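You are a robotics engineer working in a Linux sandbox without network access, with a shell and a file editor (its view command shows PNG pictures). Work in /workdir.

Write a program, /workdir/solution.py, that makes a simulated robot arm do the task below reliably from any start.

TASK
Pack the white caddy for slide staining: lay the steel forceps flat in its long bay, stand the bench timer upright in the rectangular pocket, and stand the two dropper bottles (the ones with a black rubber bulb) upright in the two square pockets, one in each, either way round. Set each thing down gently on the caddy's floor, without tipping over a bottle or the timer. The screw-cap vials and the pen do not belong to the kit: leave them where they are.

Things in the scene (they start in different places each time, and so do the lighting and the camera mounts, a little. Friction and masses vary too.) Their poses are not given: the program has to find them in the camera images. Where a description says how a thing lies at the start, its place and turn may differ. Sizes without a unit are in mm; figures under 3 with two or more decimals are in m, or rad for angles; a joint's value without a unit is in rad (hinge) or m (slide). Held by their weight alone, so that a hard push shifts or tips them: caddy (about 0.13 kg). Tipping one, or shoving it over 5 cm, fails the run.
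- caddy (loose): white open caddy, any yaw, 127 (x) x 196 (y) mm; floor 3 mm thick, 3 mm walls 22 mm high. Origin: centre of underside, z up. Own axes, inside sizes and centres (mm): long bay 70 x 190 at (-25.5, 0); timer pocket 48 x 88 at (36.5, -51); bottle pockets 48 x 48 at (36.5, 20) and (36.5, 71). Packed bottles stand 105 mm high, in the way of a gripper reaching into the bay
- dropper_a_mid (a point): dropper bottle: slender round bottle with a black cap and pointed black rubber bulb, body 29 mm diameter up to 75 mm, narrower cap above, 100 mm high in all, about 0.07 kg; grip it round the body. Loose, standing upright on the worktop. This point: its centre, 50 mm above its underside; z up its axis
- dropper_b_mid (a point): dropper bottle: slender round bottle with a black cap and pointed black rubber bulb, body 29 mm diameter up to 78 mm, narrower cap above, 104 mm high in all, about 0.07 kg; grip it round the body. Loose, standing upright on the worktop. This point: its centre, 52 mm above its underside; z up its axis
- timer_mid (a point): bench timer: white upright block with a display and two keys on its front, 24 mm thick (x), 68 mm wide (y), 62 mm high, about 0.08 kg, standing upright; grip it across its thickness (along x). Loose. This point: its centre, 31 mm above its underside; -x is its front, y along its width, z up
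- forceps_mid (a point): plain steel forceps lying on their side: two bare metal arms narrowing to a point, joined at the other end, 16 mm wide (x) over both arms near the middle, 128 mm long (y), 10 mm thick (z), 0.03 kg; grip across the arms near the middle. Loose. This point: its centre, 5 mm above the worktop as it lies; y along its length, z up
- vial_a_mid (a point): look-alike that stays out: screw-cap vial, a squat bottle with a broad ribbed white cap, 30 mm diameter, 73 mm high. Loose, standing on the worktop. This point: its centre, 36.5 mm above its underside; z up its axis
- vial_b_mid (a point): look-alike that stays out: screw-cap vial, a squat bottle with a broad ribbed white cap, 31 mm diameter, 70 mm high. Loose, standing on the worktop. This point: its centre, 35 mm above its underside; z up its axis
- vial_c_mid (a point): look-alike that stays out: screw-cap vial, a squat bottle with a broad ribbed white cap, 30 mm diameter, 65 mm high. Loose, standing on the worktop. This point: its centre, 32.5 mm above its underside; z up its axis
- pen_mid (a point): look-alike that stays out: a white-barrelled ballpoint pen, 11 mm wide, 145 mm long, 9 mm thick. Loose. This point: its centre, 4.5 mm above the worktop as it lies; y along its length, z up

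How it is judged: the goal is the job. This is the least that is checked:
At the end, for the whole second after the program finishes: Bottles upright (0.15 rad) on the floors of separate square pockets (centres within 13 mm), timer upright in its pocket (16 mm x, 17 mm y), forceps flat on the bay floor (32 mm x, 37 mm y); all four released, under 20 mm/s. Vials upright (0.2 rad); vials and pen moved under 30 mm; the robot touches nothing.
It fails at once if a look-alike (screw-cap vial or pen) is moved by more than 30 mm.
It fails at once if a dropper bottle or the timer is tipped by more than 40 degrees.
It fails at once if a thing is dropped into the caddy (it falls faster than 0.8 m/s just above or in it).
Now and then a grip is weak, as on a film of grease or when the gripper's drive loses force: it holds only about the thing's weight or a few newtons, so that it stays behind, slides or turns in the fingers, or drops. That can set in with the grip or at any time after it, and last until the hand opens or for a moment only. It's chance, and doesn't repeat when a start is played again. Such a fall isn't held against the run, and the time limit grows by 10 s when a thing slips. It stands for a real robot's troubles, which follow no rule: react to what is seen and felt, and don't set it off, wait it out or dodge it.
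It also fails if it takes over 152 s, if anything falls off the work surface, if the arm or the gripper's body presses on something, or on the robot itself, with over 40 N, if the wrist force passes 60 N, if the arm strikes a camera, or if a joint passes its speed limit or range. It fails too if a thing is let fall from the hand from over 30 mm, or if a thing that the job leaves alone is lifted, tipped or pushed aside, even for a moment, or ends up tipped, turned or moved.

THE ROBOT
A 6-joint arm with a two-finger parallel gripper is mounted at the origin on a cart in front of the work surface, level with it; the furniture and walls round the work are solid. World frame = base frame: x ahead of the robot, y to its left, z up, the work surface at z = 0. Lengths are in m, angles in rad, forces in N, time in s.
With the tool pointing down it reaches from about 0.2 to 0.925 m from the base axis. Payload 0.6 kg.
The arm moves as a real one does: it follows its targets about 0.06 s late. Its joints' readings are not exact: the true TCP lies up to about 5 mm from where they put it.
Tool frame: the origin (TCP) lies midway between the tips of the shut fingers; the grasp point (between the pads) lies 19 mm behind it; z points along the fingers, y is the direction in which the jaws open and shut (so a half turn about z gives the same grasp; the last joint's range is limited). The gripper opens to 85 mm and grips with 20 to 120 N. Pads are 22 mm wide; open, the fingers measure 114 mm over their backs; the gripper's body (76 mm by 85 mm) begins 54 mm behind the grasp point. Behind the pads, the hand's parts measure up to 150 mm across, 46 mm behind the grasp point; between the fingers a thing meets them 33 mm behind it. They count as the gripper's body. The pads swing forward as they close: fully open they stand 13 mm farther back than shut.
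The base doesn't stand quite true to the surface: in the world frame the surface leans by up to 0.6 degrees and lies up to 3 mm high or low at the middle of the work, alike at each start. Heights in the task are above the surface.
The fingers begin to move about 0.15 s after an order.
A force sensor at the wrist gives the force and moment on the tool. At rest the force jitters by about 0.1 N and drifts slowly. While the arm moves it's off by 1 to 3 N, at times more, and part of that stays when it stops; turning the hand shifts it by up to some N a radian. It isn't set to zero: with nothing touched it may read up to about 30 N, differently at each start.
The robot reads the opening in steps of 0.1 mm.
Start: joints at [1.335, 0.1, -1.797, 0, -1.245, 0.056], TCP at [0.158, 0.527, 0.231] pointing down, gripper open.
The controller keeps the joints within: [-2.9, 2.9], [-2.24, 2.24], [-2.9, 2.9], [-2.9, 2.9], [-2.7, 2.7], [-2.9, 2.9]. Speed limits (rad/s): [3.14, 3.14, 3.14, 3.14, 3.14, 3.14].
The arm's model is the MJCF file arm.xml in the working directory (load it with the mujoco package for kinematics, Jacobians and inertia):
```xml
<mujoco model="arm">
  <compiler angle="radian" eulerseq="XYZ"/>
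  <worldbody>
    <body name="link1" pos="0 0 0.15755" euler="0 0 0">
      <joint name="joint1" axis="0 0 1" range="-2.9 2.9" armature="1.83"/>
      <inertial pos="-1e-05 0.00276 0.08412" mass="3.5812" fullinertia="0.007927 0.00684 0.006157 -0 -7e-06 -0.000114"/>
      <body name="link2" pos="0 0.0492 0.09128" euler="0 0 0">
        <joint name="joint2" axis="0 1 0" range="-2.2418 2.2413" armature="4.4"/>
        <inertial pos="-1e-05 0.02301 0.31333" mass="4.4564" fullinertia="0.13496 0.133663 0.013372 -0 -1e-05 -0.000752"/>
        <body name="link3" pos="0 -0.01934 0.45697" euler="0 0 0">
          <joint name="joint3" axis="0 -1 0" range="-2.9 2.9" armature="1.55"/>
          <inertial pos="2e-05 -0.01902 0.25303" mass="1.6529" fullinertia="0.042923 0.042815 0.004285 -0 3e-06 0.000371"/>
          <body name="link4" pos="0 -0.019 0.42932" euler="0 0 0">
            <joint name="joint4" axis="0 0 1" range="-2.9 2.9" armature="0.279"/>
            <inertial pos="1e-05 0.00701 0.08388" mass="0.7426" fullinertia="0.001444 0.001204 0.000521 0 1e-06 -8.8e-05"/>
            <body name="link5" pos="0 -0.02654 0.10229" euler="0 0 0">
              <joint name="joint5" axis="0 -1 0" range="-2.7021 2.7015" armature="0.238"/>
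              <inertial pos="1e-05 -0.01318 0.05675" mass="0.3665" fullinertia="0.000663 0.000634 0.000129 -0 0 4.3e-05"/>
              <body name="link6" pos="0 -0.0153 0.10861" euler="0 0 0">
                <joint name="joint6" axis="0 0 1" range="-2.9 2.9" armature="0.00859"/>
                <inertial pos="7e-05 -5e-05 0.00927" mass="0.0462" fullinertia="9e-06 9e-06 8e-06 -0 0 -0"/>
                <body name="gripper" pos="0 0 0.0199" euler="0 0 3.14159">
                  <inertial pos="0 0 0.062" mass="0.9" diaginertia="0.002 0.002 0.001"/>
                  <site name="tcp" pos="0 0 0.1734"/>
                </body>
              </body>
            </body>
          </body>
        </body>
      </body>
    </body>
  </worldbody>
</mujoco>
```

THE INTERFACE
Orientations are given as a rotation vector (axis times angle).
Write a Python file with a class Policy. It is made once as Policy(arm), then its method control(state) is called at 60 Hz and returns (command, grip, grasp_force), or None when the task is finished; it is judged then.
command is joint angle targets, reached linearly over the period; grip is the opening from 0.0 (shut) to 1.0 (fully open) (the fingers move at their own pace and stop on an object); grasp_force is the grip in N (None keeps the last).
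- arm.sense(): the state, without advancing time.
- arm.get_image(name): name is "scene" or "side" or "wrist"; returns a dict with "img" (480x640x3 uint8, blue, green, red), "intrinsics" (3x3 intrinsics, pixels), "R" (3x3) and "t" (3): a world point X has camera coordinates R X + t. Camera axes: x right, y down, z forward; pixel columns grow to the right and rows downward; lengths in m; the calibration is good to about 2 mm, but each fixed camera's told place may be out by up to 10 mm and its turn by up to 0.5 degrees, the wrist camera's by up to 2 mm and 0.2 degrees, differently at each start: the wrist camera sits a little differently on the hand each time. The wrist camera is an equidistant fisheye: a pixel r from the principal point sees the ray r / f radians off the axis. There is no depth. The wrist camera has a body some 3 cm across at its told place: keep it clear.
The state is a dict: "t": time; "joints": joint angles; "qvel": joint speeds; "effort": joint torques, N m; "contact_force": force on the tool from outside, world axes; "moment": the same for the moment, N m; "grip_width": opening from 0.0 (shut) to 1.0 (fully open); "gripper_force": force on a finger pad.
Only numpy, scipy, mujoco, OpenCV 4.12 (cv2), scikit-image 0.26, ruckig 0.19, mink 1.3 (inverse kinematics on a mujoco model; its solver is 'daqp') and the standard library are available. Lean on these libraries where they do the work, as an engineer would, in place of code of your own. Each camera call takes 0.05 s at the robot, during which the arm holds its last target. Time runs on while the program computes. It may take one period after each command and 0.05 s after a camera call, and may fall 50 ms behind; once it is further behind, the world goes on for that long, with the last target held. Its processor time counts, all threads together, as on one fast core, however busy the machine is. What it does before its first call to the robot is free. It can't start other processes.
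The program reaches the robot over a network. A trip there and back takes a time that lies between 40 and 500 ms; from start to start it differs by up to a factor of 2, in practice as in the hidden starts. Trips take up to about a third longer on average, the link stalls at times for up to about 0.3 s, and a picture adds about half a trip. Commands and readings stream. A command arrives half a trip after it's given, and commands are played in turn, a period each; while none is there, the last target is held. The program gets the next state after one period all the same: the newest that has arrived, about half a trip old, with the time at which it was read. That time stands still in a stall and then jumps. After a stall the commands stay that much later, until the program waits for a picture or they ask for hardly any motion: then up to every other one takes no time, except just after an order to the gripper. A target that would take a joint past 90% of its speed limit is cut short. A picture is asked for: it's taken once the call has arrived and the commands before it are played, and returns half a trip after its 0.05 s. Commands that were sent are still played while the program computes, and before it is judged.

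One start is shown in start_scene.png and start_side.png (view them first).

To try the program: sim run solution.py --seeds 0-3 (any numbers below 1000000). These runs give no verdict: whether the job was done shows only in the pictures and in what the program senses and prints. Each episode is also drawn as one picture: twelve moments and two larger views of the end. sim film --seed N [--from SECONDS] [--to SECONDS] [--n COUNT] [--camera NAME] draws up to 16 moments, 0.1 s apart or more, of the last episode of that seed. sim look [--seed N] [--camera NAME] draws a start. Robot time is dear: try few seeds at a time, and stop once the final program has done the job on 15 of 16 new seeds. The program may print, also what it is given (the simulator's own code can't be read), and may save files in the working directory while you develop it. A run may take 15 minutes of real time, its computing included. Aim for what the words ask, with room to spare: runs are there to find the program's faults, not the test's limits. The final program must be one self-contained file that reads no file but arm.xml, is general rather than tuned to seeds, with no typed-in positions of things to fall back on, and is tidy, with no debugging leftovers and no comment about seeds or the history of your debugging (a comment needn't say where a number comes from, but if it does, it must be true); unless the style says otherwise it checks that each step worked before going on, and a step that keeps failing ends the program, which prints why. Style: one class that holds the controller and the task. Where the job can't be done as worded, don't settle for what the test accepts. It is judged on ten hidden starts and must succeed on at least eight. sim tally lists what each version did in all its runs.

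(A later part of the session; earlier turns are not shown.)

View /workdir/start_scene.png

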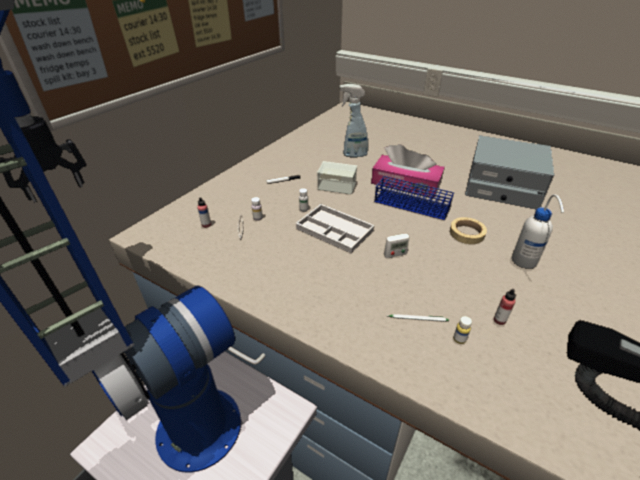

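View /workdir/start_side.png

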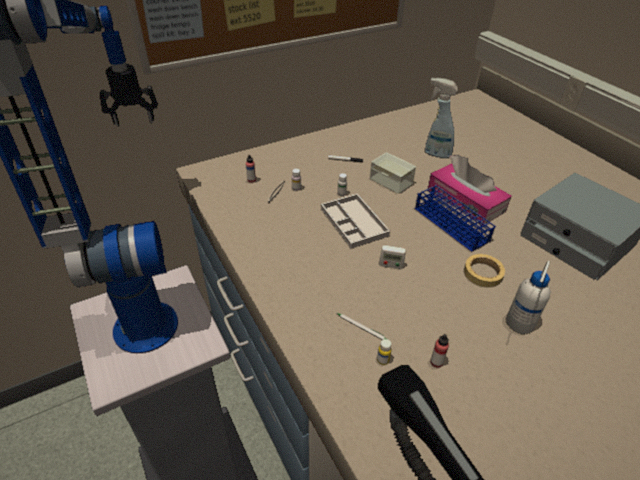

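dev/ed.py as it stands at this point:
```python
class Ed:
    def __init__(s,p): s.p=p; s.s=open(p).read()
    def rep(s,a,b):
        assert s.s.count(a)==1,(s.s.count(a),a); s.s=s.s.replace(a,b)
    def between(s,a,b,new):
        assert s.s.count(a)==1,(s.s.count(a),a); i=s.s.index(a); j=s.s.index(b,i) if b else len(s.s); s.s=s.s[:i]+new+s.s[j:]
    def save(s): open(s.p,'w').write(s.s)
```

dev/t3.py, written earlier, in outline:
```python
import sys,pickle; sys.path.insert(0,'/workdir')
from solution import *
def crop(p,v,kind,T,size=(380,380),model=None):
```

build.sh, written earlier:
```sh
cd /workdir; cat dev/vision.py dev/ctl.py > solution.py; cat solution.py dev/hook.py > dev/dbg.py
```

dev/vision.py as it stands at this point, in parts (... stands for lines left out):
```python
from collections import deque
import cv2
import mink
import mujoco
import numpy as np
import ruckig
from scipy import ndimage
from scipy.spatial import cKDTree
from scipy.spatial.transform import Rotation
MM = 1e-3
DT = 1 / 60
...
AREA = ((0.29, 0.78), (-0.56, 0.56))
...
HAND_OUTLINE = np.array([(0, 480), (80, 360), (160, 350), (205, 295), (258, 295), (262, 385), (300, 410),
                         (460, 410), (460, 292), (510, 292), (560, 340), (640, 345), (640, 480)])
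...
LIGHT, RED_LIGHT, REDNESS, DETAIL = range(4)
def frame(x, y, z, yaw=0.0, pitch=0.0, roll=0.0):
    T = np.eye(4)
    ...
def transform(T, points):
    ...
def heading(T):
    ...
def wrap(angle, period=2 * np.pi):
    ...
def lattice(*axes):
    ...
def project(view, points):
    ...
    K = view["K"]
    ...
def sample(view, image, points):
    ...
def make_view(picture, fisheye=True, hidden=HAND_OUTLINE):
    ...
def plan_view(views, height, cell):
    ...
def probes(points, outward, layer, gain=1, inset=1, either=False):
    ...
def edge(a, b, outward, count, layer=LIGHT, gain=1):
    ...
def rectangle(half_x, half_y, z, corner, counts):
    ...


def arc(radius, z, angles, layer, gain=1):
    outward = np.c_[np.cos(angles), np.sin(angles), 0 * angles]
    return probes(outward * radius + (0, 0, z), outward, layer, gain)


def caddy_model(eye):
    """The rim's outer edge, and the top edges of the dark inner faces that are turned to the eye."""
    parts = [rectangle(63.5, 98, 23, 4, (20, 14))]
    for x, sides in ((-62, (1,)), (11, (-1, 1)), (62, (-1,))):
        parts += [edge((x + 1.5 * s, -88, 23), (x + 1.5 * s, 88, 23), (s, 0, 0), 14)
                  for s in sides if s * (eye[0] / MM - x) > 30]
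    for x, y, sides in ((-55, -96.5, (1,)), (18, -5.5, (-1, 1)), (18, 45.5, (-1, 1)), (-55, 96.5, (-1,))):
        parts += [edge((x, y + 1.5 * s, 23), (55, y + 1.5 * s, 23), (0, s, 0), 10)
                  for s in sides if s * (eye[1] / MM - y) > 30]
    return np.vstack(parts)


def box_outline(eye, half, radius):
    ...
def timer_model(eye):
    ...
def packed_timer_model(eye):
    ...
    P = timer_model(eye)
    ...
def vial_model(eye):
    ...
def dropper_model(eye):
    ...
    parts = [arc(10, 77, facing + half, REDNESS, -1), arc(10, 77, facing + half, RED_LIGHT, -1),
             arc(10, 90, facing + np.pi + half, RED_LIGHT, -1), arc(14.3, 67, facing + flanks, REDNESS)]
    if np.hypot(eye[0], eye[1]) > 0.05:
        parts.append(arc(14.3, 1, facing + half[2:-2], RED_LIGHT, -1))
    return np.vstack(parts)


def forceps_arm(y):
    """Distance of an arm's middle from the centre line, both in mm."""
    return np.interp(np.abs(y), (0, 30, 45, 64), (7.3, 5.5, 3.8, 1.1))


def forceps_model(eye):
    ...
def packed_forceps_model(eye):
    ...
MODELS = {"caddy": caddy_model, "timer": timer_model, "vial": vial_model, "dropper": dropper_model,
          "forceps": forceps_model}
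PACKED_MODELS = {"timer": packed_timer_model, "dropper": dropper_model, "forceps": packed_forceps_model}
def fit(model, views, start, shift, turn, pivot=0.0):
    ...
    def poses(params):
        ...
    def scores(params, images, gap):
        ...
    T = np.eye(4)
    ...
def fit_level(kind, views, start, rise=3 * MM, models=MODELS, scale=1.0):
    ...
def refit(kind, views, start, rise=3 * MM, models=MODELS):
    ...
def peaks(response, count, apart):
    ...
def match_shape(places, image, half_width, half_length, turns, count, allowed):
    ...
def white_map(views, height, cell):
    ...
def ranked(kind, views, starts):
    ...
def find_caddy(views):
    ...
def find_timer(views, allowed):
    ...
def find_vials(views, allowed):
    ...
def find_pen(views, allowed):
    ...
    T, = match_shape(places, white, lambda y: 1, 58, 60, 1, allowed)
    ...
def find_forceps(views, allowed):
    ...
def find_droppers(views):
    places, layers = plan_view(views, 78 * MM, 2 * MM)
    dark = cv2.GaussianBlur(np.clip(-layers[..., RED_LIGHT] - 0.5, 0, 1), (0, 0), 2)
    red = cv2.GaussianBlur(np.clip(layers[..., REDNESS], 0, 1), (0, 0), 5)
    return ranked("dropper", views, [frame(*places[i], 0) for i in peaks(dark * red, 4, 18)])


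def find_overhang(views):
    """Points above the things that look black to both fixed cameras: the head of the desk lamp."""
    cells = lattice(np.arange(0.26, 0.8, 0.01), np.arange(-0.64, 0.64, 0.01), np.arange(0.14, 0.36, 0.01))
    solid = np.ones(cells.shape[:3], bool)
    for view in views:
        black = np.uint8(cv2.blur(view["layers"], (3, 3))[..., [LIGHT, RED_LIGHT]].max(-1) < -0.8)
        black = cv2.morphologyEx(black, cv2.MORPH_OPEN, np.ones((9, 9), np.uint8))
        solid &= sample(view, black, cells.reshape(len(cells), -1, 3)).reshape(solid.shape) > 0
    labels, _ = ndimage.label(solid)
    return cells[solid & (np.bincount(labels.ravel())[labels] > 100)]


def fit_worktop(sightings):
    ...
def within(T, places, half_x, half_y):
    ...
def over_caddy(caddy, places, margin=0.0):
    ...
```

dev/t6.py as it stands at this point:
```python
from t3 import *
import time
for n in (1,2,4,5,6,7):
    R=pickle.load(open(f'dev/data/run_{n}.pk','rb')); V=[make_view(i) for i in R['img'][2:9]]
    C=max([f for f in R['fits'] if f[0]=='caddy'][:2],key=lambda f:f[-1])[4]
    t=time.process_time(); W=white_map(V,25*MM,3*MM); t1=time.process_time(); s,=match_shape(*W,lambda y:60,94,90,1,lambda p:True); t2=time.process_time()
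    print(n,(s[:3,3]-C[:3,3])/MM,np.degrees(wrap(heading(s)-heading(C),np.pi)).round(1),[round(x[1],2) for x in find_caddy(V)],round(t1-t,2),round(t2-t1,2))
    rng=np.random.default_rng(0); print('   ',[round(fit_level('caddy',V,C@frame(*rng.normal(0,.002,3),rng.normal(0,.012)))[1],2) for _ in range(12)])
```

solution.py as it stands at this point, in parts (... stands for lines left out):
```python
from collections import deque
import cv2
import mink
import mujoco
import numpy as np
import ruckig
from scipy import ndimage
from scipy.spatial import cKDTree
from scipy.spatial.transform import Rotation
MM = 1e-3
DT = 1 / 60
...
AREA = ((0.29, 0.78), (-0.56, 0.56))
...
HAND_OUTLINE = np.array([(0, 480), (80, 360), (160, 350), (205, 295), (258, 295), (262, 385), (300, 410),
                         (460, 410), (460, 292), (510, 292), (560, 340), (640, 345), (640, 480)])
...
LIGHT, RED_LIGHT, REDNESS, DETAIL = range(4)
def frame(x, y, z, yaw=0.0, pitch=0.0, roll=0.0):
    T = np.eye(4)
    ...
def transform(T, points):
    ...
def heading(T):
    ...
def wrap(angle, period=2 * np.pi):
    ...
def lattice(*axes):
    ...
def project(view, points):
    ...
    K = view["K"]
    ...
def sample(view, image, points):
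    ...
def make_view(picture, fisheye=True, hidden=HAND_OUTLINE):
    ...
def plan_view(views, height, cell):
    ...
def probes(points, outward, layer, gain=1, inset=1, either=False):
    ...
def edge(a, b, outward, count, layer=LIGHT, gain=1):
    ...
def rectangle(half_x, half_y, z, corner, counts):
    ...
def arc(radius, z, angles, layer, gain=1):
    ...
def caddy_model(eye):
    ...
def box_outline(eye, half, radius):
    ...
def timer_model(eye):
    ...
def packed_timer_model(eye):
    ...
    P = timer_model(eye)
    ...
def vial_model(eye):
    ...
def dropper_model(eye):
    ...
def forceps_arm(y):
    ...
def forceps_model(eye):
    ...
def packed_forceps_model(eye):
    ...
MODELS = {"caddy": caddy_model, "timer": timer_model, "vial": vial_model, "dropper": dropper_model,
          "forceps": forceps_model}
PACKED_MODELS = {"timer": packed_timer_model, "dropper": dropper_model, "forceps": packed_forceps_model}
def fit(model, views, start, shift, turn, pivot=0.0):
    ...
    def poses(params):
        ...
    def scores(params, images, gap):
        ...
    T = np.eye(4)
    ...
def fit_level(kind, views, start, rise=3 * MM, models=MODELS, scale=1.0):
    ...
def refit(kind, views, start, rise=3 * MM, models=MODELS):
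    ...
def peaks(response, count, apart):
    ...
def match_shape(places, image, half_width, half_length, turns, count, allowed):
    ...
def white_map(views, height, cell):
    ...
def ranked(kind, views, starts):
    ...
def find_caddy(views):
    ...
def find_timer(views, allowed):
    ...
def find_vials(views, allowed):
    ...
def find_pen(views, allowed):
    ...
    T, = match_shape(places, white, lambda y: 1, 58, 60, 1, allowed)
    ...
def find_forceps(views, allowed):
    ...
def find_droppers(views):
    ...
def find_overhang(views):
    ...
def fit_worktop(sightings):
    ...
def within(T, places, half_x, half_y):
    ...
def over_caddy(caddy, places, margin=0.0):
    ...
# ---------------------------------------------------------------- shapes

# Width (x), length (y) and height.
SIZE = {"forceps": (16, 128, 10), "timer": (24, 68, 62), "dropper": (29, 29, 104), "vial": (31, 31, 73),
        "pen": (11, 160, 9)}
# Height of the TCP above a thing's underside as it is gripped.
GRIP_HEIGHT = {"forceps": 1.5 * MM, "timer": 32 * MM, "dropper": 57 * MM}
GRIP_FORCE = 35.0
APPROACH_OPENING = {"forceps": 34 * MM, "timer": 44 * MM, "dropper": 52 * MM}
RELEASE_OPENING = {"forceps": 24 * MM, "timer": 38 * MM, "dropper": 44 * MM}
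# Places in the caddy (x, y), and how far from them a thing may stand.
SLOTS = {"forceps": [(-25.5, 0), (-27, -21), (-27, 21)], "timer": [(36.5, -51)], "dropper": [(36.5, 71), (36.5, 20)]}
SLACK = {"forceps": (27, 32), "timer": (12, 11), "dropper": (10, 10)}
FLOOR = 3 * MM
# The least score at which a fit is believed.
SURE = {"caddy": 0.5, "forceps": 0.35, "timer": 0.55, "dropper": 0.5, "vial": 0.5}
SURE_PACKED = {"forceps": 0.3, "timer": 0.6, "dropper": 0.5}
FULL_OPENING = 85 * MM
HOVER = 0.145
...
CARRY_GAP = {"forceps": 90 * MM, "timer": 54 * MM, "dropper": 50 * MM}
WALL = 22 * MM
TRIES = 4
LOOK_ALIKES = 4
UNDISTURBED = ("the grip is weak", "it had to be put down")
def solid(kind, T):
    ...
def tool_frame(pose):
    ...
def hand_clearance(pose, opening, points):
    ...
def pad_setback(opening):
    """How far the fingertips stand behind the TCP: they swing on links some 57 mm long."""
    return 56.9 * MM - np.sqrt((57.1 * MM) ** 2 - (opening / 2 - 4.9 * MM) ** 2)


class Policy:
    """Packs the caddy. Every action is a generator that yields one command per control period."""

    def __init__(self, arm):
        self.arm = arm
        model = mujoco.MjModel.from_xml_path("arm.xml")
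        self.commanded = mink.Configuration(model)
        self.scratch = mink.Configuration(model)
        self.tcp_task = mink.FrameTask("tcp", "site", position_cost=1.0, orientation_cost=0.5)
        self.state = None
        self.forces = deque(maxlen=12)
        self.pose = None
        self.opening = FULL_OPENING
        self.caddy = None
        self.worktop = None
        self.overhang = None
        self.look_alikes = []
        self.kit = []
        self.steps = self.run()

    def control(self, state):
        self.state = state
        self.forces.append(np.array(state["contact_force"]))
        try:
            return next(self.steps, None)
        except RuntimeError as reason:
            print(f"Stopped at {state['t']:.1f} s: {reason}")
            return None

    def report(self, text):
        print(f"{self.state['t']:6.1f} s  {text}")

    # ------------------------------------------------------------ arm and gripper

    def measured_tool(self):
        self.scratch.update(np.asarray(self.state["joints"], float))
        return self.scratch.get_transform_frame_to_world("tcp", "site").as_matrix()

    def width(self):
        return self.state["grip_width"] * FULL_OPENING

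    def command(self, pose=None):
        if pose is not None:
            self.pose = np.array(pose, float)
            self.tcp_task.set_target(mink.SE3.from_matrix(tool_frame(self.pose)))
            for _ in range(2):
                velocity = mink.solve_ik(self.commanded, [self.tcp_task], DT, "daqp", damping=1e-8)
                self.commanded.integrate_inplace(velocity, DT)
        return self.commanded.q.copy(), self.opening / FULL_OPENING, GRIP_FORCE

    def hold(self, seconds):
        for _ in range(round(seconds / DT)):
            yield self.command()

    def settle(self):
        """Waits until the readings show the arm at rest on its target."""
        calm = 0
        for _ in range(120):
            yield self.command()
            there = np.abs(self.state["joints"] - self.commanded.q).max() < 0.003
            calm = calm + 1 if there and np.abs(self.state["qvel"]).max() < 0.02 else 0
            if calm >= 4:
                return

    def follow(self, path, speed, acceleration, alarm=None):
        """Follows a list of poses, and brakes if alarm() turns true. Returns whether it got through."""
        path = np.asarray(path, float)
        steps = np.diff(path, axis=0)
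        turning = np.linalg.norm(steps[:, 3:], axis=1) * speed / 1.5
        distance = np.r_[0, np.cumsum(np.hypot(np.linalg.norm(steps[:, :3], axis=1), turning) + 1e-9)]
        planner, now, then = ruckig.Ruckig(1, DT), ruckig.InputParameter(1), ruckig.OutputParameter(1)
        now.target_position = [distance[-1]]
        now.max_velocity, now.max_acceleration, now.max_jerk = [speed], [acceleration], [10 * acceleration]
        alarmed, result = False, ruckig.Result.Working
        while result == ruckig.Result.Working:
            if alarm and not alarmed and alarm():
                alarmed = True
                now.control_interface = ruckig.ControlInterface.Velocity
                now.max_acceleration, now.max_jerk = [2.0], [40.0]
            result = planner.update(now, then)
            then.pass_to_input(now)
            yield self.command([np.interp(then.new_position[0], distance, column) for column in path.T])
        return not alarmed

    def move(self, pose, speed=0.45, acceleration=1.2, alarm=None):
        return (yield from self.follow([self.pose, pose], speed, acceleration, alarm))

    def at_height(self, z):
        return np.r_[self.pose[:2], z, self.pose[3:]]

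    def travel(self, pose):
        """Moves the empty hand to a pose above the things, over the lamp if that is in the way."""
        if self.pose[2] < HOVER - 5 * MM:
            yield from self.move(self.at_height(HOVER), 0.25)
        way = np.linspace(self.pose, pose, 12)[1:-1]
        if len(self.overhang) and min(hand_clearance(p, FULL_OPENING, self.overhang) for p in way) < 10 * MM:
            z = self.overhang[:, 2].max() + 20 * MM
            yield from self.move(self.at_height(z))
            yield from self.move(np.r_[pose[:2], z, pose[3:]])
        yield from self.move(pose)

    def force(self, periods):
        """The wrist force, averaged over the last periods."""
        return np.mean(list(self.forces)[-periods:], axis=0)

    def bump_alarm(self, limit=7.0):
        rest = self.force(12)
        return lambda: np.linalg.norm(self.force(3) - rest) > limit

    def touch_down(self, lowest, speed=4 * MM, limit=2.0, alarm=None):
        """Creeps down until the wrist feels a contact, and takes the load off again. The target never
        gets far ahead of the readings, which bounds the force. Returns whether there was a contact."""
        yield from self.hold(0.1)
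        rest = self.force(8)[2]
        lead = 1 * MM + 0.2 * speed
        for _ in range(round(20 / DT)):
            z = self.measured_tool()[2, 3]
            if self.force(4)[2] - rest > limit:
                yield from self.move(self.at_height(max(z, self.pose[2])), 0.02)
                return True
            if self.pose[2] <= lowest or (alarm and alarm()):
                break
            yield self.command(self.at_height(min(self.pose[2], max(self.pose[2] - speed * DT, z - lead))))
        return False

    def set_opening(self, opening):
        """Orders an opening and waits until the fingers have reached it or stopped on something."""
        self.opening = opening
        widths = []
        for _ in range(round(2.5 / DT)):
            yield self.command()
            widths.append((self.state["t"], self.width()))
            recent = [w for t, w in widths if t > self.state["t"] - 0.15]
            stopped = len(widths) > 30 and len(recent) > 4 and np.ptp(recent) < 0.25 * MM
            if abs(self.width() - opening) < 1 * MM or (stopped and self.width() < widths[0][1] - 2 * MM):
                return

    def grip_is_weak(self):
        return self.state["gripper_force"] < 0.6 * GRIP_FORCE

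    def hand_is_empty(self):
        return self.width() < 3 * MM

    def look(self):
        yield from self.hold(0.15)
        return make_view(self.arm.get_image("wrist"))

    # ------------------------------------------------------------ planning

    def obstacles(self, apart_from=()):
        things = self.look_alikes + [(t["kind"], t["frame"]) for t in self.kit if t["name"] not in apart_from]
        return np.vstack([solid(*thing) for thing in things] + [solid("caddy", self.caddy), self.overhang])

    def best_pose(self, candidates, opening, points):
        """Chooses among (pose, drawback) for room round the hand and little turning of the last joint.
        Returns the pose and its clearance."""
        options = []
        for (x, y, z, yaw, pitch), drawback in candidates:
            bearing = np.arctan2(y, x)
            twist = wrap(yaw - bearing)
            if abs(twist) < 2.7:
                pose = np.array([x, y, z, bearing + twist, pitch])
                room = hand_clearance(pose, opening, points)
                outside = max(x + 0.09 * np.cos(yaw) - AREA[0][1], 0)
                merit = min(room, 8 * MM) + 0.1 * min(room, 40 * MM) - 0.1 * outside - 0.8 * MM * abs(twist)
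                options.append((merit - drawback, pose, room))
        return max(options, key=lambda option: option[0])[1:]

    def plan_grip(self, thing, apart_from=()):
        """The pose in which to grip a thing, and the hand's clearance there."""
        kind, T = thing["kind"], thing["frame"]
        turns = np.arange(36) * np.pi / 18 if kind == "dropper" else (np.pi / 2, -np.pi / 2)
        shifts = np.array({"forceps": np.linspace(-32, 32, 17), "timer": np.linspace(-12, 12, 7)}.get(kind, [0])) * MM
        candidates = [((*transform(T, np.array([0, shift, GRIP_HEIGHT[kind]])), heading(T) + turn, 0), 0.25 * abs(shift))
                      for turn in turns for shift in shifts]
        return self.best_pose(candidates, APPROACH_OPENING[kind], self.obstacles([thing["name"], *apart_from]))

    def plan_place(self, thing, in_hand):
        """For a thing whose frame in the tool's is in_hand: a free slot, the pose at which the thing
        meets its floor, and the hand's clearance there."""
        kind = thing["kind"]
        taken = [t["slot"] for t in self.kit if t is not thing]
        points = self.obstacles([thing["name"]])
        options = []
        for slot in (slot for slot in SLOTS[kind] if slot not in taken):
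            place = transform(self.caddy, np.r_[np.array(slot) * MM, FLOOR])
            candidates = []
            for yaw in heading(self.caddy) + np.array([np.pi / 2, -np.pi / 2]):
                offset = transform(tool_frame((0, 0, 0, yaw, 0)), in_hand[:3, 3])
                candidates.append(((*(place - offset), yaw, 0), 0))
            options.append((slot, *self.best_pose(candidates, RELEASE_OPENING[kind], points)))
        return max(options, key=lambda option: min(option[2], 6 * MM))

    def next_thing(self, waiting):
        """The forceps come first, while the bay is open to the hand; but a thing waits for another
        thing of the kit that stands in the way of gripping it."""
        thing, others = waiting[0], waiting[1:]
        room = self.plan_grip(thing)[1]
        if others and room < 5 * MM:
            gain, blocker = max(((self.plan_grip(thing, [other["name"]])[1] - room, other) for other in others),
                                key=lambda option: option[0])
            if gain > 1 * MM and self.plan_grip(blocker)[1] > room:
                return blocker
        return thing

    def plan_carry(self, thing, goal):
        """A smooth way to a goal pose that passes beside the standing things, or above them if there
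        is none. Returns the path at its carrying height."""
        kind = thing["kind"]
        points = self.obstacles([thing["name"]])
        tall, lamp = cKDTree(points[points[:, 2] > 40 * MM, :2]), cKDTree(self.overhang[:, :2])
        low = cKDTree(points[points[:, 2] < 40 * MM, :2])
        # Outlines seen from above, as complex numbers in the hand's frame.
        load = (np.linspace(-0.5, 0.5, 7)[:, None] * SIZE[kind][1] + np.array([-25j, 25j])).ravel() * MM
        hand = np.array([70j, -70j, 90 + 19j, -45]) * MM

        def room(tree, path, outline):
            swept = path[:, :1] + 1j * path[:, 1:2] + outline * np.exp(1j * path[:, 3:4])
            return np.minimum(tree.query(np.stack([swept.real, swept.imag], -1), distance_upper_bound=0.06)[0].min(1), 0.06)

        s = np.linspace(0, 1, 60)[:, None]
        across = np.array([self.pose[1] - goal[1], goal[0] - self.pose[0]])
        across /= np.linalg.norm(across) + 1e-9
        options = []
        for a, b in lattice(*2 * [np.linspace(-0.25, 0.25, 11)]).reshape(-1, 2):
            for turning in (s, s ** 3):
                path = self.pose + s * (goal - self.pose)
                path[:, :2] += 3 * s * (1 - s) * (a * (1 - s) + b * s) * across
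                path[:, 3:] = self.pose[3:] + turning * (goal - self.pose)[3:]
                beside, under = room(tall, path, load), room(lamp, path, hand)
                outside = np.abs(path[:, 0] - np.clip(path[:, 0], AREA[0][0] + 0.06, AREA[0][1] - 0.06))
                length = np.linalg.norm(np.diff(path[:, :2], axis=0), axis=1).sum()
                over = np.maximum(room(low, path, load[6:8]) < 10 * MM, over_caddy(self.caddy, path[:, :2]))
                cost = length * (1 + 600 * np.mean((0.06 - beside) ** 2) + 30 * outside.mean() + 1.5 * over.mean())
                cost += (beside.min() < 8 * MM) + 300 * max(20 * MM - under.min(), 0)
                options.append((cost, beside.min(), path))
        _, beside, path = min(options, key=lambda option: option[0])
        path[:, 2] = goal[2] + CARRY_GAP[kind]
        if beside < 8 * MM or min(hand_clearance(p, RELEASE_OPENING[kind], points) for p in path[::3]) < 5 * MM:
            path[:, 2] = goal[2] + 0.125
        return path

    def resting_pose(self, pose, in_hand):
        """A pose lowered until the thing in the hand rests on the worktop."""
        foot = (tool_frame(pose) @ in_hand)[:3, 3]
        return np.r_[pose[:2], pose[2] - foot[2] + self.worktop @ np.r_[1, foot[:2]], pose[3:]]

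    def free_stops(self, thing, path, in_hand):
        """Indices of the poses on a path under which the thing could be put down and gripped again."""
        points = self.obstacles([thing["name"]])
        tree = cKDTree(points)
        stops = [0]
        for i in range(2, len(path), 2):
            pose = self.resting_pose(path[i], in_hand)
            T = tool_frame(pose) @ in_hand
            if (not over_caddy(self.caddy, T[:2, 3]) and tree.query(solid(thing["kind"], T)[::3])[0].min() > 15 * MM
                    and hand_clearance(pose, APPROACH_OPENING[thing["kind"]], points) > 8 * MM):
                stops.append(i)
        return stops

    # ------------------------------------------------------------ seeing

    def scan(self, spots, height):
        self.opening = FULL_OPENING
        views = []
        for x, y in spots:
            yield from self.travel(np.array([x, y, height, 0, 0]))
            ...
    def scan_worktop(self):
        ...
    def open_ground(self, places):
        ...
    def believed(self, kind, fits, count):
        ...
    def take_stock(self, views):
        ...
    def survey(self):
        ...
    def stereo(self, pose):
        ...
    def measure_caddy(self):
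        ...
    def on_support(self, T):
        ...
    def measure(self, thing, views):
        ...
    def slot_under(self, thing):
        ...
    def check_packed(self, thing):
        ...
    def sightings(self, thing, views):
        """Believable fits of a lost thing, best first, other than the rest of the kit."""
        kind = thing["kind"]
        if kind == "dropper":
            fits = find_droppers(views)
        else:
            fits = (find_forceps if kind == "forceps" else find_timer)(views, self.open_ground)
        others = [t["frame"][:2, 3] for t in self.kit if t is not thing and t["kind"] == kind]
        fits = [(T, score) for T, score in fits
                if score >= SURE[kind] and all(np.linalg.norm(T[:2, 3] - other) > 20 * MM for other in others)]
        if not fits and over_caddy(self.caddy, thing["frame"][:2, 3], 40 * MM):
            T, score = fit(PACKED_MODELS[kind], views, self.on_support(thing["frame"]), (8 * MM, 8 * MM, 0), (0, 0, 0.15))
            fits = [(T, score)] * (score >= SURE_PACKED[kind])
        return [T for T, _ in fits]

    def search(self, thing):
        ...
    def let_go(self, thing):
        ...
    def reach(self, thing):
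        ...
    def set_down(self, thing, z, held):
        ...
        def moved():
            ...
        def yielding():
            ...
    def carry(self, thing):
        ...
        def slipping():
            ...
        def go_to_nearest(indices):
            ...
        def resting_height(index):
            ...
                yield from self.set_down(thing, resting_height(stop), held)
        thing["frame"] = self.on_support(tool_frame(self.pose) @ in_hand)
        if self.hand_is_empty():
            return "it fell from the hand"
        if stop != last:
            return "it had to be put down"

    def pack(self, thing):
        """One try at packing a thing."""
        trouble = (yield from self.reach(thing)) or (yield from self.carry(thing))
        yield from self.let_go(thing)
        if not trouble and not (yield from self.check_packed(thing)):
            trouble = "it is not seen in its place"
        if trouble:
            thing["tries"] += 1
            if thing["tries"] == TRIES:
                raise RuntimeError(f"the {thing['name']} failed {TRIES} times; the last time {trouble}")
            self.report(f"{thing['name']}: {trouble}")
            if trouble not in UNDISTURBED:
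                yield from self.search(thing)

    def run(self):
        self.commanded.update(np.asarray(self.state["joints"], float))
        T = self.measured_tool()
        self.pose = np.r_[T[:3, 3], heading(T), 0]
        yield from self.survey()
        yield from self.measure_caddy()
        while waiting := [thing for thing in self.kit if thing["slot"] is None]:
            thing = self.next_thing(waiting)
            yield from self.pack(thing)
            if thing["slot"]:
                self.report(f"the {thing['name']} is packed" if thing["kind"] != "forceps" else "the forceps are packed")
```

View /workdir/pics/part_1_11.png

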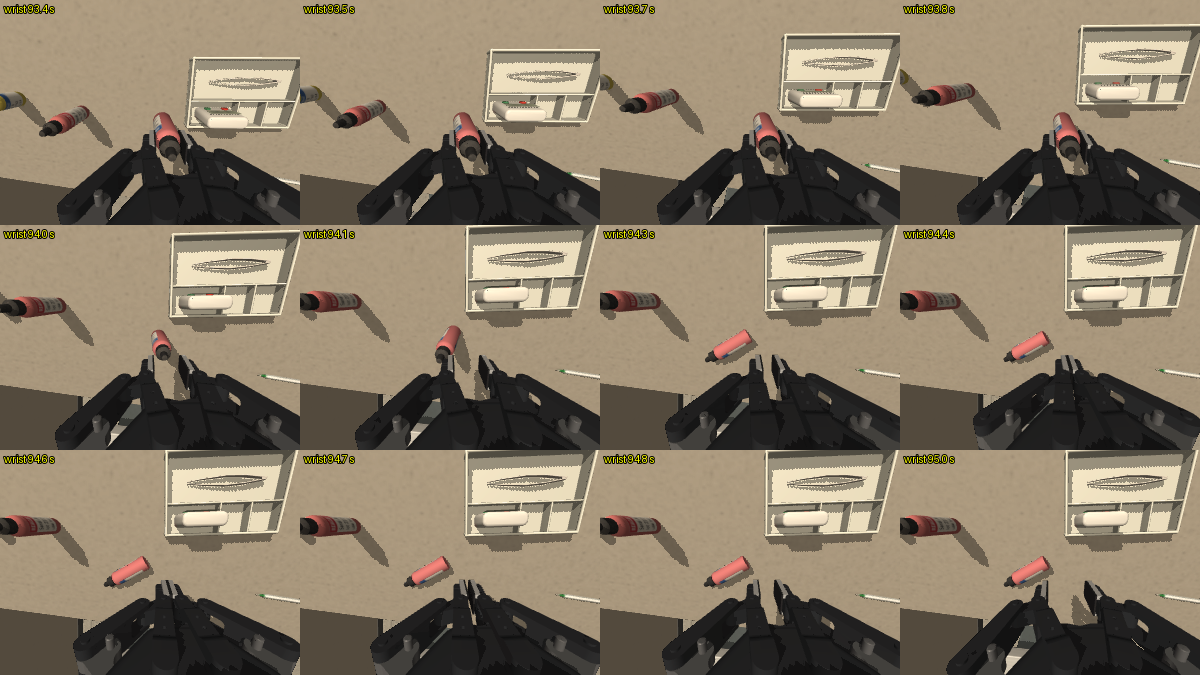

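```bash
cd /workdir/dev; python - <<'E'
from ed import Ed
e=Ed('vision.py')
e.rep('def forceps_arm','''def fallen_dropper_model(eye):
    """The bottle seen from its side: its outline, the rim of the foot and the seam under the cap."""
    facing = np.arctan2(eye[1], eye[0])
    sides = facing + np.array([-1.5, 1.5])
    parts = [arc(14.3, z, sides, REDNESS) for z in (2, 58, 61, 64, 67)]
    parts += [arc(14.3, z, sides, RED_LIGHT, 2, either=True) for z in range(8, 56, 6)]
    parts += [arc(r, z, sides, RED_LIGHT, -1) for r, z in ((10, 80), (10, 83), (10, 86), (4.5, 93), (4.5, 96))]
    for radius, z, outward in ((14, 0, -1), (10, 77, 1)):
        rim = arc(radius, z, facing + np.linspace(-1, 1, 10), REDNESS)
        rim[:, 3:6] = 0, 0, outward
        parts.append(rim)
    return np.vstack(parts)


def forceps_arm''')
e.between('def arc(','def caddy_model','''def arc(radius, z, angles, layer, gain=1, either=False):
    outward = np.c_[np.cos(angles), np.sin(angles), 0 * angles]
    return probes(outward * radius + (0, 0, z), outward, layer, gain, either=either)


''')
e.rep('def find_overhang','''def fit_fallen_dropper(views, start):
    """Fits a bottle that lies on its side, with its x axis down."""
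    return fit(fallen_dropper_model, views, start, (1 * MM, 3 * MM, 6 * MM), (0.08, 0, 0), 50 * MM)


def find_fallen_droppers(views, allowed):
    places, layers = plan_view(views, 17 * MM, 2.5 * MM)
    bottle = np.max([layers[..., REDNESS], 2 * layers[..., LIGHT], -layers[..., RED_LIGHT] - 0.8], axis=0)
    starts = [T @ frame(0, 0, 14.5 * MM, turn, np.pi / 2) @ frame(0, 0, -47 * MM) for turn in (np.pi / 2, -np.pi / 2)
              for T in match_shape(places, np.clip(bottle, 0, 0.4), lambda y: 11, 44, 30, 3, allowed)]
    return sorted((fit_fallen_dropper(views, start) for start in starts), key=lambda found: -found[1])


def find_overhang''')
e.save()
E
cd ..; sh dev/build.sh; cat > dev/t7.py <<'E'
from t3 import *
O=[]
for n in (8,9):
    I=pickle.load(open(f'dev/data/run_{n}.pk','rb'))['img']
    p=Policy(None); p.take_stock([make_view(i) for i in I[2:9]])
    for P in (I[-11:-7],I[-7:],I[2:9]):
        V=[make_view(i) for i in P]; F=find_fallen_droppers(V,p.open_ground); print(n,[(T[:3,3]/MM,round(s,2)) for T,s in F[:3]])
        if P is not I[2:9] and F[0][1]>.5:
            v=sorted(range(len(V)),key=lambda i:np.linalg.norm(V[i]['eye']-F[0][0][:3,3]))[:2]
            O+=[crop(P[i],V[i],'',F[0][0],(400,400),fallen_dropper_model) for i in v]
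tile(O,4)
E
python dev/t7.py
```

View /workdir/m.png

```text
8 [(array([471.8, 334.3,  12.9]), 0.81), (array([546.2, 319.7,  13.4]), 0.53), (array([535.9, 322.2,  12.8]), 0.38)]
8 [(array([471.8, 334.1,  12.2]), 0.77), (array([546.7, 323.9,  12.1]), 0.46), (array([590.7, 293.5,  11.8]), 0.33)]
8 [(array([450.9, 369.2,  16.7]), 0.28), (array([397. , 435.2,   6.6]), 0.27), (array([ 340.4, -357.5,   17. ]), 0.15)]
9 [(array([426.5,  61. ,  11.6]), 0.66), (array([378.5, 119.8,  10.1]), 0.52), (array([ 414.6, -456.8,   11. ]), 0.36)]
9 [(array([425.9,  61.2,  12.3]), 0.58), (array([383.2, 117. ,  17.9]), 0.46), (array([377.2, 119.3,  11.2]), 0.45)]
9 [(array([ 529.6, -320.4,   17.7]), 0.21), (array([ 536.4, -259.7,   14.7]), 0.21), (array([ 414. , -402.2,   16. ]), 0.18)]
```

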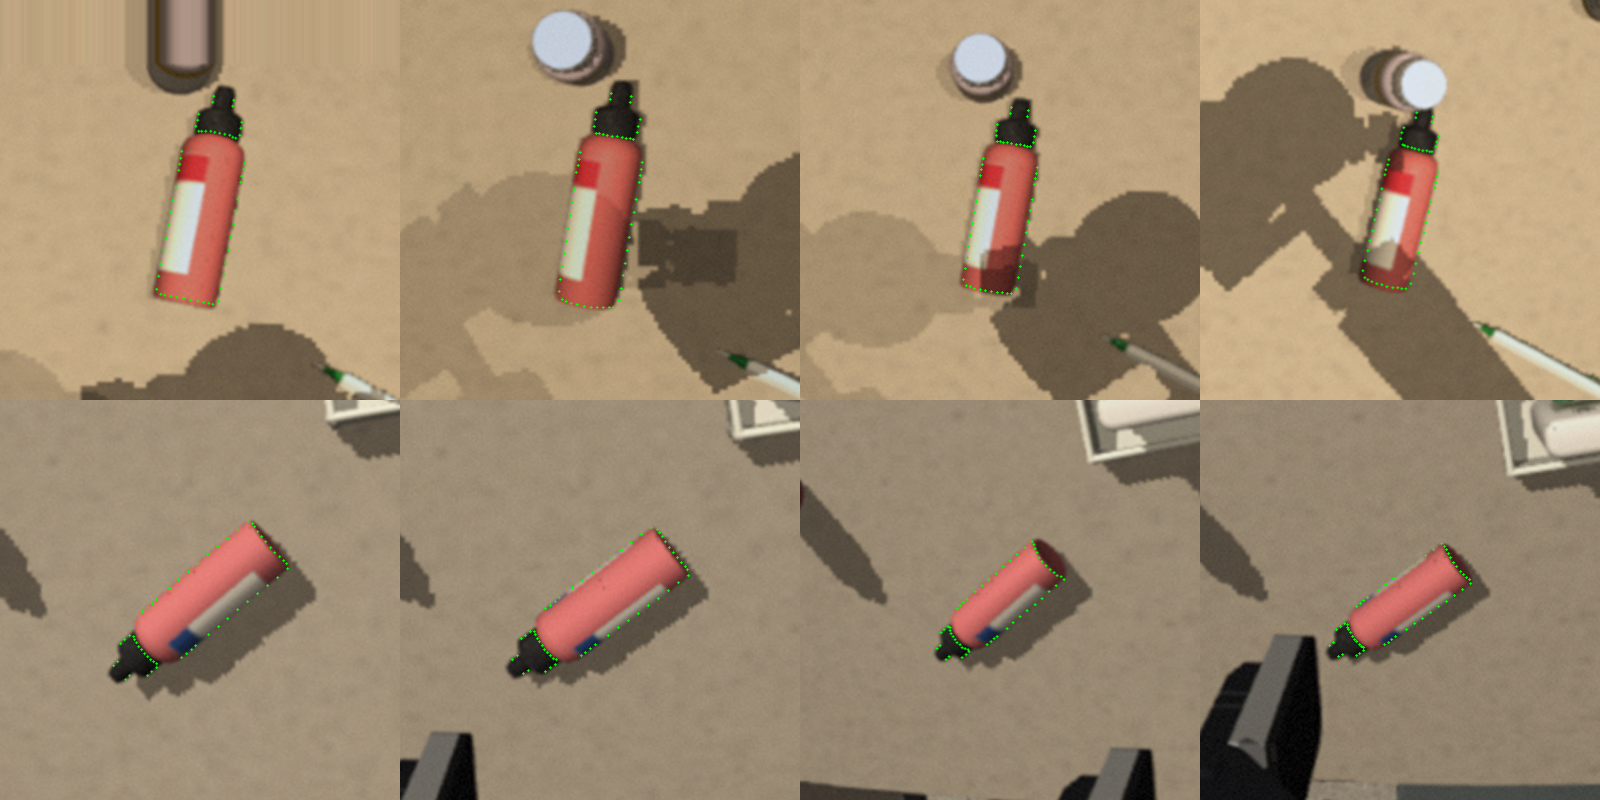

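```bash
cd /workdir/dev; python - <<'E'
from ed import Ed
e=Ed('vision.py')
e.rep('''    for radius, z, outward in ((14, 0, -1), (10, 77, 1)):
        rim = arc(radius, z, facing + np.linspace(-1, 1, 10), REDNESS)''','''    for radius, z, outward, layer in ((14, 0, -1, REDNESS), (10, 77, 1, REDNESS), (10, 77, 1, RED_LIGHT)):
        rim = arc(radius, z, facing + np.linspace(-1, 1, 12), layer)''')
e.between('def fit_fallen_dropper','def find_fallen','')
e.rep('''    return sorted((fit_fallen_dropper(views, start) for start in starts), key=lambda found: -found[1])''','''    fits = [fit(fallen_dropper_model, views, start, (1 * MM, 3 * MM, 6 * MM), (0.08, 0, 0), 50 * MM) for start in starts]
    return sorted(fits, key=lambda found: -found[1])''')
e.rep('''def find_fallen_droppers(views, allowed):
''','''def find_fallen_droppers(views, allowed):
    """Fits of bottles that lie on their sides; their x axes point down."""
''')
e.save()
e=Ed('ctl.py')
e.between('    def command(','    def hold(','''    def solve(self, configuration, pose):
        """Brings a configuration of the arm to a nearby pose."""
        self.tcp_task.set_target(mink.SE3.from_matrix(tool_frame(pose)))
        for _ in range(2):
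            configuration.integrate_inplace(mink.solve_ik(configuration, [self.tcp_task], DT, "daqp", damping=1e-8), DT)

    def command(self, pose=None):
        if pose is not None:
            self.pose = np.array(pose, float)
            self.solve(self.commanded, self.pose)
        return self.commanded.q.copy(), self.opening / FULL_OPENING, GRIP_FORCE

''')
e.rep('''        turning = np.linalg.norm(steps[:, 3:], axis=1) * speed / 1.5
''','''        turn_rate = 0.8 if path[:, 4].any() else 1.5
        turning = np.linalg.norm(steps[:, 3:], axis=1) * speed / turn_rate
''')
e.rep('''    # ------------------------------------------------------------ seeing
''','''    def can_follow(self, poses, points):
        """Whether the arm gets through straight moves with a leaning hand: within its joints' ranges,
        away from the wrist's singularity, and clear of points."""
        self.scratch.update(self.commanded.q)
        for a, b in zip([self.pose, *poses], poses):
            for pose in np.linspace(a, b, 9)[1:]:
                self.solve(self.scratch, pose)
                q = self.scratch.q
                if not 0.35 < -q[4] < 2.0 or np.abs(q[[3, 5]]).max() > 2.75:
                    return False
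                if pose[4] and hand_clearance(pose, APPROACH_OPENING["dropper"], points) < 3 * MM:
                    return False
        return True

    def plan_stand_up(self, thing):
        """Poses that stand a fallen bottle up: the hand grips it leaning towards its cap, and sets it
        down a quarter turn later, leaning the other way."""
        T = thing["frame"]
        x, y, _ = transform(T, np.array([0, 0, LEANING_GRIP]))
        ground, bearing = self.worktop @ (1, x, y), np.arctan2(y, x)
        points = self.obstacles([thing["name"]])

        def room(pose):
            camera, wrist = transform(tool_frame(pose), np.array([(0.072, -0.019, -0.142), (0, 0, -0.28)]))
            outside = max(wrist[0] - AREA[0][1], abs(wrist[1]) - AREA[1][1], 0)
            return min(hand_clearance(pose, APPROACH_OPENING["dropper"], points), camera[2] - 45 * MM, 15 * MM) - 0.1 * outside

        def backed(pose, distance):
            return np.r_[transform(tool_frame(pose), np.array([0, 0, -distance])), pose[3:]]

        def raised(pose, pitch=None):
            return np.r_[pose[:2], HOVER + 0.01, pose[3], pose[4] if pitch is None else pitch]

        options = []
        for lean, side in lattice(np.radians([45, 35, 25, 15]), [1, -1]).reshape(-1, 2):
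            yaw = bearing + wrap(np.arctan2(side * T[1, 2], side * T[0, 2]) - bearing)
            grip = np.array([x, y, ground + (4 + 11 * np.sin(lean)) * MM, yaw, side * lean])
            for twist in np.linspace(-2.4, 2.4, 13):
                stand = np.array([x, y, ground + LEANING_GRIP, bearing + twist, side * (lean - np.pi / 2)])
                merit = min(room(grip), room(stand))
                if merit > 3 * MM:
                    options.append((merit - 2 * MM * abs(stand[3] - yaw) + 4 * MM * lean, grip, stand))
        for _, grip, stand in sorted(options, key=lambda option: -option[0]):
            near, away = backed(grip, 0.07), backed(stand, 0.06)
            poses = [raised(near, 0), raised(near), near, grip, raised(grip),
                     raised(stand), stand, away, raised(away), raised(away, 0)]
            if self.can_follow(poses, points):
                return poses
        raise RuntimeError(f"the {thing['name']} has fallen over where the hand cannot stand it up")

    # ------------------------------------------------------------ seeing
''')
e.rep('''        if not fits and over_caddy(''','''        if not fits and kind == "dropper":
            fits = [(T, score) for T, score in find_fallen_droppers(views, self.open_ground) if score >= SURE[kind]]
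        if not fits and over_caddy(''')
e.rep('''    def pack(self, thing):
        """One try at packing a thing."""
        trouble = (yield from self.reach(thing)) or (yield from self.carry(thing))
        yield from self.let_go(thing)
        if not trouble and not (yield from self.check_packed(thing)):
            trouble = "it is not seen in its place"
        if trouble:
''','''    def stand_up(self, thing):
        """Stands a fallen bottle up on the worktop. Returns what went wrong, if anything."""
        poses = self.plan_stand_up(thing)
        way_in, (grip, lifted, turned, stand), way_out = poses[:3], poses[3:7], poses[7:]
        self.opening = APPROACH_OPENING["dropper"]
        yield from self.travel(way_in[0])
        for pose in way_in[1:]:
            yield from self.move(pose, 0.2)
        if (yield from self.move(grip, 0.05, 0.4, self.bump_alarm())):
            yield from self.settle()
            yield from self.set_opening(0)
        held = self.width()
        if abs(held - SIZE["dropper"][0] * MM) > 4 * MM or self.grip_is_weak():
            trouble, way_out = "it could not be gripped as it lies", way_in[::-1]
        else:
            in_hand = np.linalg.inv(tool_frame(grip)) @ thing["frame"]
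            yield from self.move(lifted, 0.15, 0.6)
            yield from self.move(turned, 0.15, 0.6)
            if not self.hand_is_empty():
                yield from self.set_down(thing, stand[2], held)
            thing["frame"] = self.on_support(frame(*(tool_frame(self.pose) @ in_hand)[:3, 3]))
            trouble = "it fell from the hand" if self.hand_is_empty() else None
            way_out = way_out[1:] if trouble else way_out
        yield from self.set_opening(APPROACH_OPENING["dropper"])
        for pose in way_out:
            yield from self.move(pose, 0.2, 0.8)
        return trouble

    def pack(self, thing):
        """Puts a thing in its slot. Returns what went wrong, if anything."""
        trouble = (yield from self.reach(thing)) or (yield from self.carry(thing))
        yield from self.let_go(thing)
        if not trouble and not (yield from self.check_packed(thing)):
            trouble = "it is not seen in its place"
        return trouble

    def attempt(self, action, thing):
        """Tries an action once; if it fails, finds out where that has left the thing."""
        trouble = yield from action(thing)
        if trouble:
''')
e.between('''            thing = self.next_thing(waiting)''',None,'''            fallen = [thing for thing in waiting if thing["frame"][2, 2] < 0.5]
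            thing = fallen[0] if fallen else self.next_thing(waiting)
            yield from self.attempt(self.stand_up if fallen else self.pack, thing)
            if thing["slot"]:
                self.report(f"{thing['name']}: packed")
''')
e.rep('GRIP_FORCE = 35.0\n','# How far from its foot a fallen bottle is gripped.\nLEANING_GRIP = 42 * MM\nGRIP_FORCE = 35.0\n')
e.save()
E
cd ..; sh dev/build.sh; python dev/t7.py; cat > dev/t8.py <<'E'
from t3 import *
import time
I=pickle.load(open(f'dev/data/run_9.pk','rb'))['img']
p=Policy(None); p.take_stock([make_view(i) for i in I[2:9]]); p.overhang=find_overhang([make_view(i,False) for i in I[:2]])
p.commanded.update(np.array([1.335,.1,-1.797,0,-1.245,.056])); p.pose=np.array([.158,.527,.231,1.279,0])
for q in np.linspace(p.pose,[.5,.1,.25,0,0],50): p.command(q)
th=p.kit[2]
for xy in ((.42,.1),(.66,.2),(.68,-.2),(.36,-.12)):
  for a in np.arange(8)*np.pi/4:
    th['frame']=frame(*xy,.0145,a,np.pi/2)@frame(0,0,-.045); t=time.process_time()
    try: P=p.plan_stand_up(th); print(xy,round(np.degrees(a)),np.degrees(P[3][3:]),np.degrees(P[6][3:]),round(time.process_time()-t,2))
    except RuntimeError: print(xy,round(np.degrees(a)),'none',round(time.process_time()-t,2))
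E
python dev/t8.py
```

```text
8 [(array([471.7, 334.4,  12.8]), 0.83), (array([546.3, 319.5,  13.6]), 0.46), (array([594.9, 332.4,  11.9]), 0.3)]
8 [(array([471.8, 334. ,  12.3]), 0.79), (array([546.9, 323.6,  12.1]), 0.38), (array([588.8, 291.1,  12.4]), 0.27)]
8 [(array([449.4, 369.4,  13.1]), 0.23), (array([412.4, 415.7,   9.8]), 0.2), (array([ 358.1, -342.2,   16.5]), 0.15)]
9 [(array([426.6,  61. ,  11.5]), 0.71), (array([377.5, 120.7,  13.1]), 0.46), (array([ 414.4, -456.7,   12.1]), 0.37)]
9 [(array([426.1,  60.8,  12.1]), 0.65), (array([376.9, 121.4,  11.7]), 0.48), (array([384.4, 124.9,   9. ]), 0.34)]
9 [(array([ 536.1, -326.6,   22.4]), 0.17), (array([ 536.2, -283.3,   14.9]), 0.17), (array([ 525. , -220.1,   14.2]), 0.16)]
(0.42, 0.1) 0 [-0. 45.] [ -9.4 -45. ] 0.11
(0.42, 0.1) 45 [45. 45.] [ 36.1 -45. ] 0.11
(0.42, 0.1) 90 [90. 35.] [ 81.8 -55. ] 0.11
(0.42, 0.1) 135 [-45. -45.] [-55.7  45. ] 0.1
(0.42, 0.1) 180 none 0.47
(0.42, 0.1) 225 [ 45. -45.] [36.5 45. ] 0.1
(0.42, 0.1) 270 [ 90. -45.] [105.5  45. ] 0.11
(0.42, 0.1) 315 [135. -45.] [128.3  45. ] 0.1
(0.66, 0.2) 0 [ 0. 25.] [-51.8 -65. ] 0.17
(0.66, 0.2) 45 [45. 35.] [ 39.7 -55. ] 0.09
(0.66, 0.2) 90 [-90. -45.] [-98.  45.] 0.09
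(0.66, 0.2) 135 [-45. -45.] [-52.1  45. ] 0.1
(0.66, 0.2) 180 none 0.41
(0.66, 0.2) 225 [ 45. -45.] [62.8 45. ] 0.1
(0.66, 0.2) 270 [ 90. -45.] [85.9 45. ] 0.09
(0.66, 0.2) 315 [135. -35.] [131.7  55. ] 0.09
(0.68, -0.2) 0 [ 0. 15.] [ 75.2 -75. ] 0.17
(0.68, -0.2) 45 [45. 35.] [ 52.2 -55. ] 0.1
(0.68, -0.2) 90 [-90. -35.] [-85.4  55. ] 0.1
(0.68, -0.2) 135 [135.  35.] [ 98.1 -55. ] 0.1
(0.68, -0.2) 180 none 0.34
(0.68, -0.2) 225 [ 45. -45.] [75.5 45. ] 0.1
(0.68, -0.2) 270 [-90.  45.] [-84.9 -45. ] 0.1
(0.68, -0.2) 315 [-45.  35.] [-39.2 -55. ] 0.1
(0.36, -0.12) 0 [ 0. 35.] [  4.3 -55. ] 0.1
(0.36, -0.12) 45 [45. 45.] [ 49.9 -45. ] 0.12
(0.36, -0.12) 90 [-90. -45.] [-87.6  45. ] 0.1
(0.36, -0.12) 135 [-45. -45.] [-41.6  45. ] 0.12
(0.36, -0.12) 180 [ -0. -45.] [ 4.6 45. ] 0.12
(0.36, -0.12) 225 [-135.   45.] [-132.6  -45. ] 0.11
(0.36, -0.12) 270 [-90.  45.] [-86.8 -45. ] 0.1
(0.36, -0.12) 315 [-45.  45.] [-41.1 -45. ] 0.11
```

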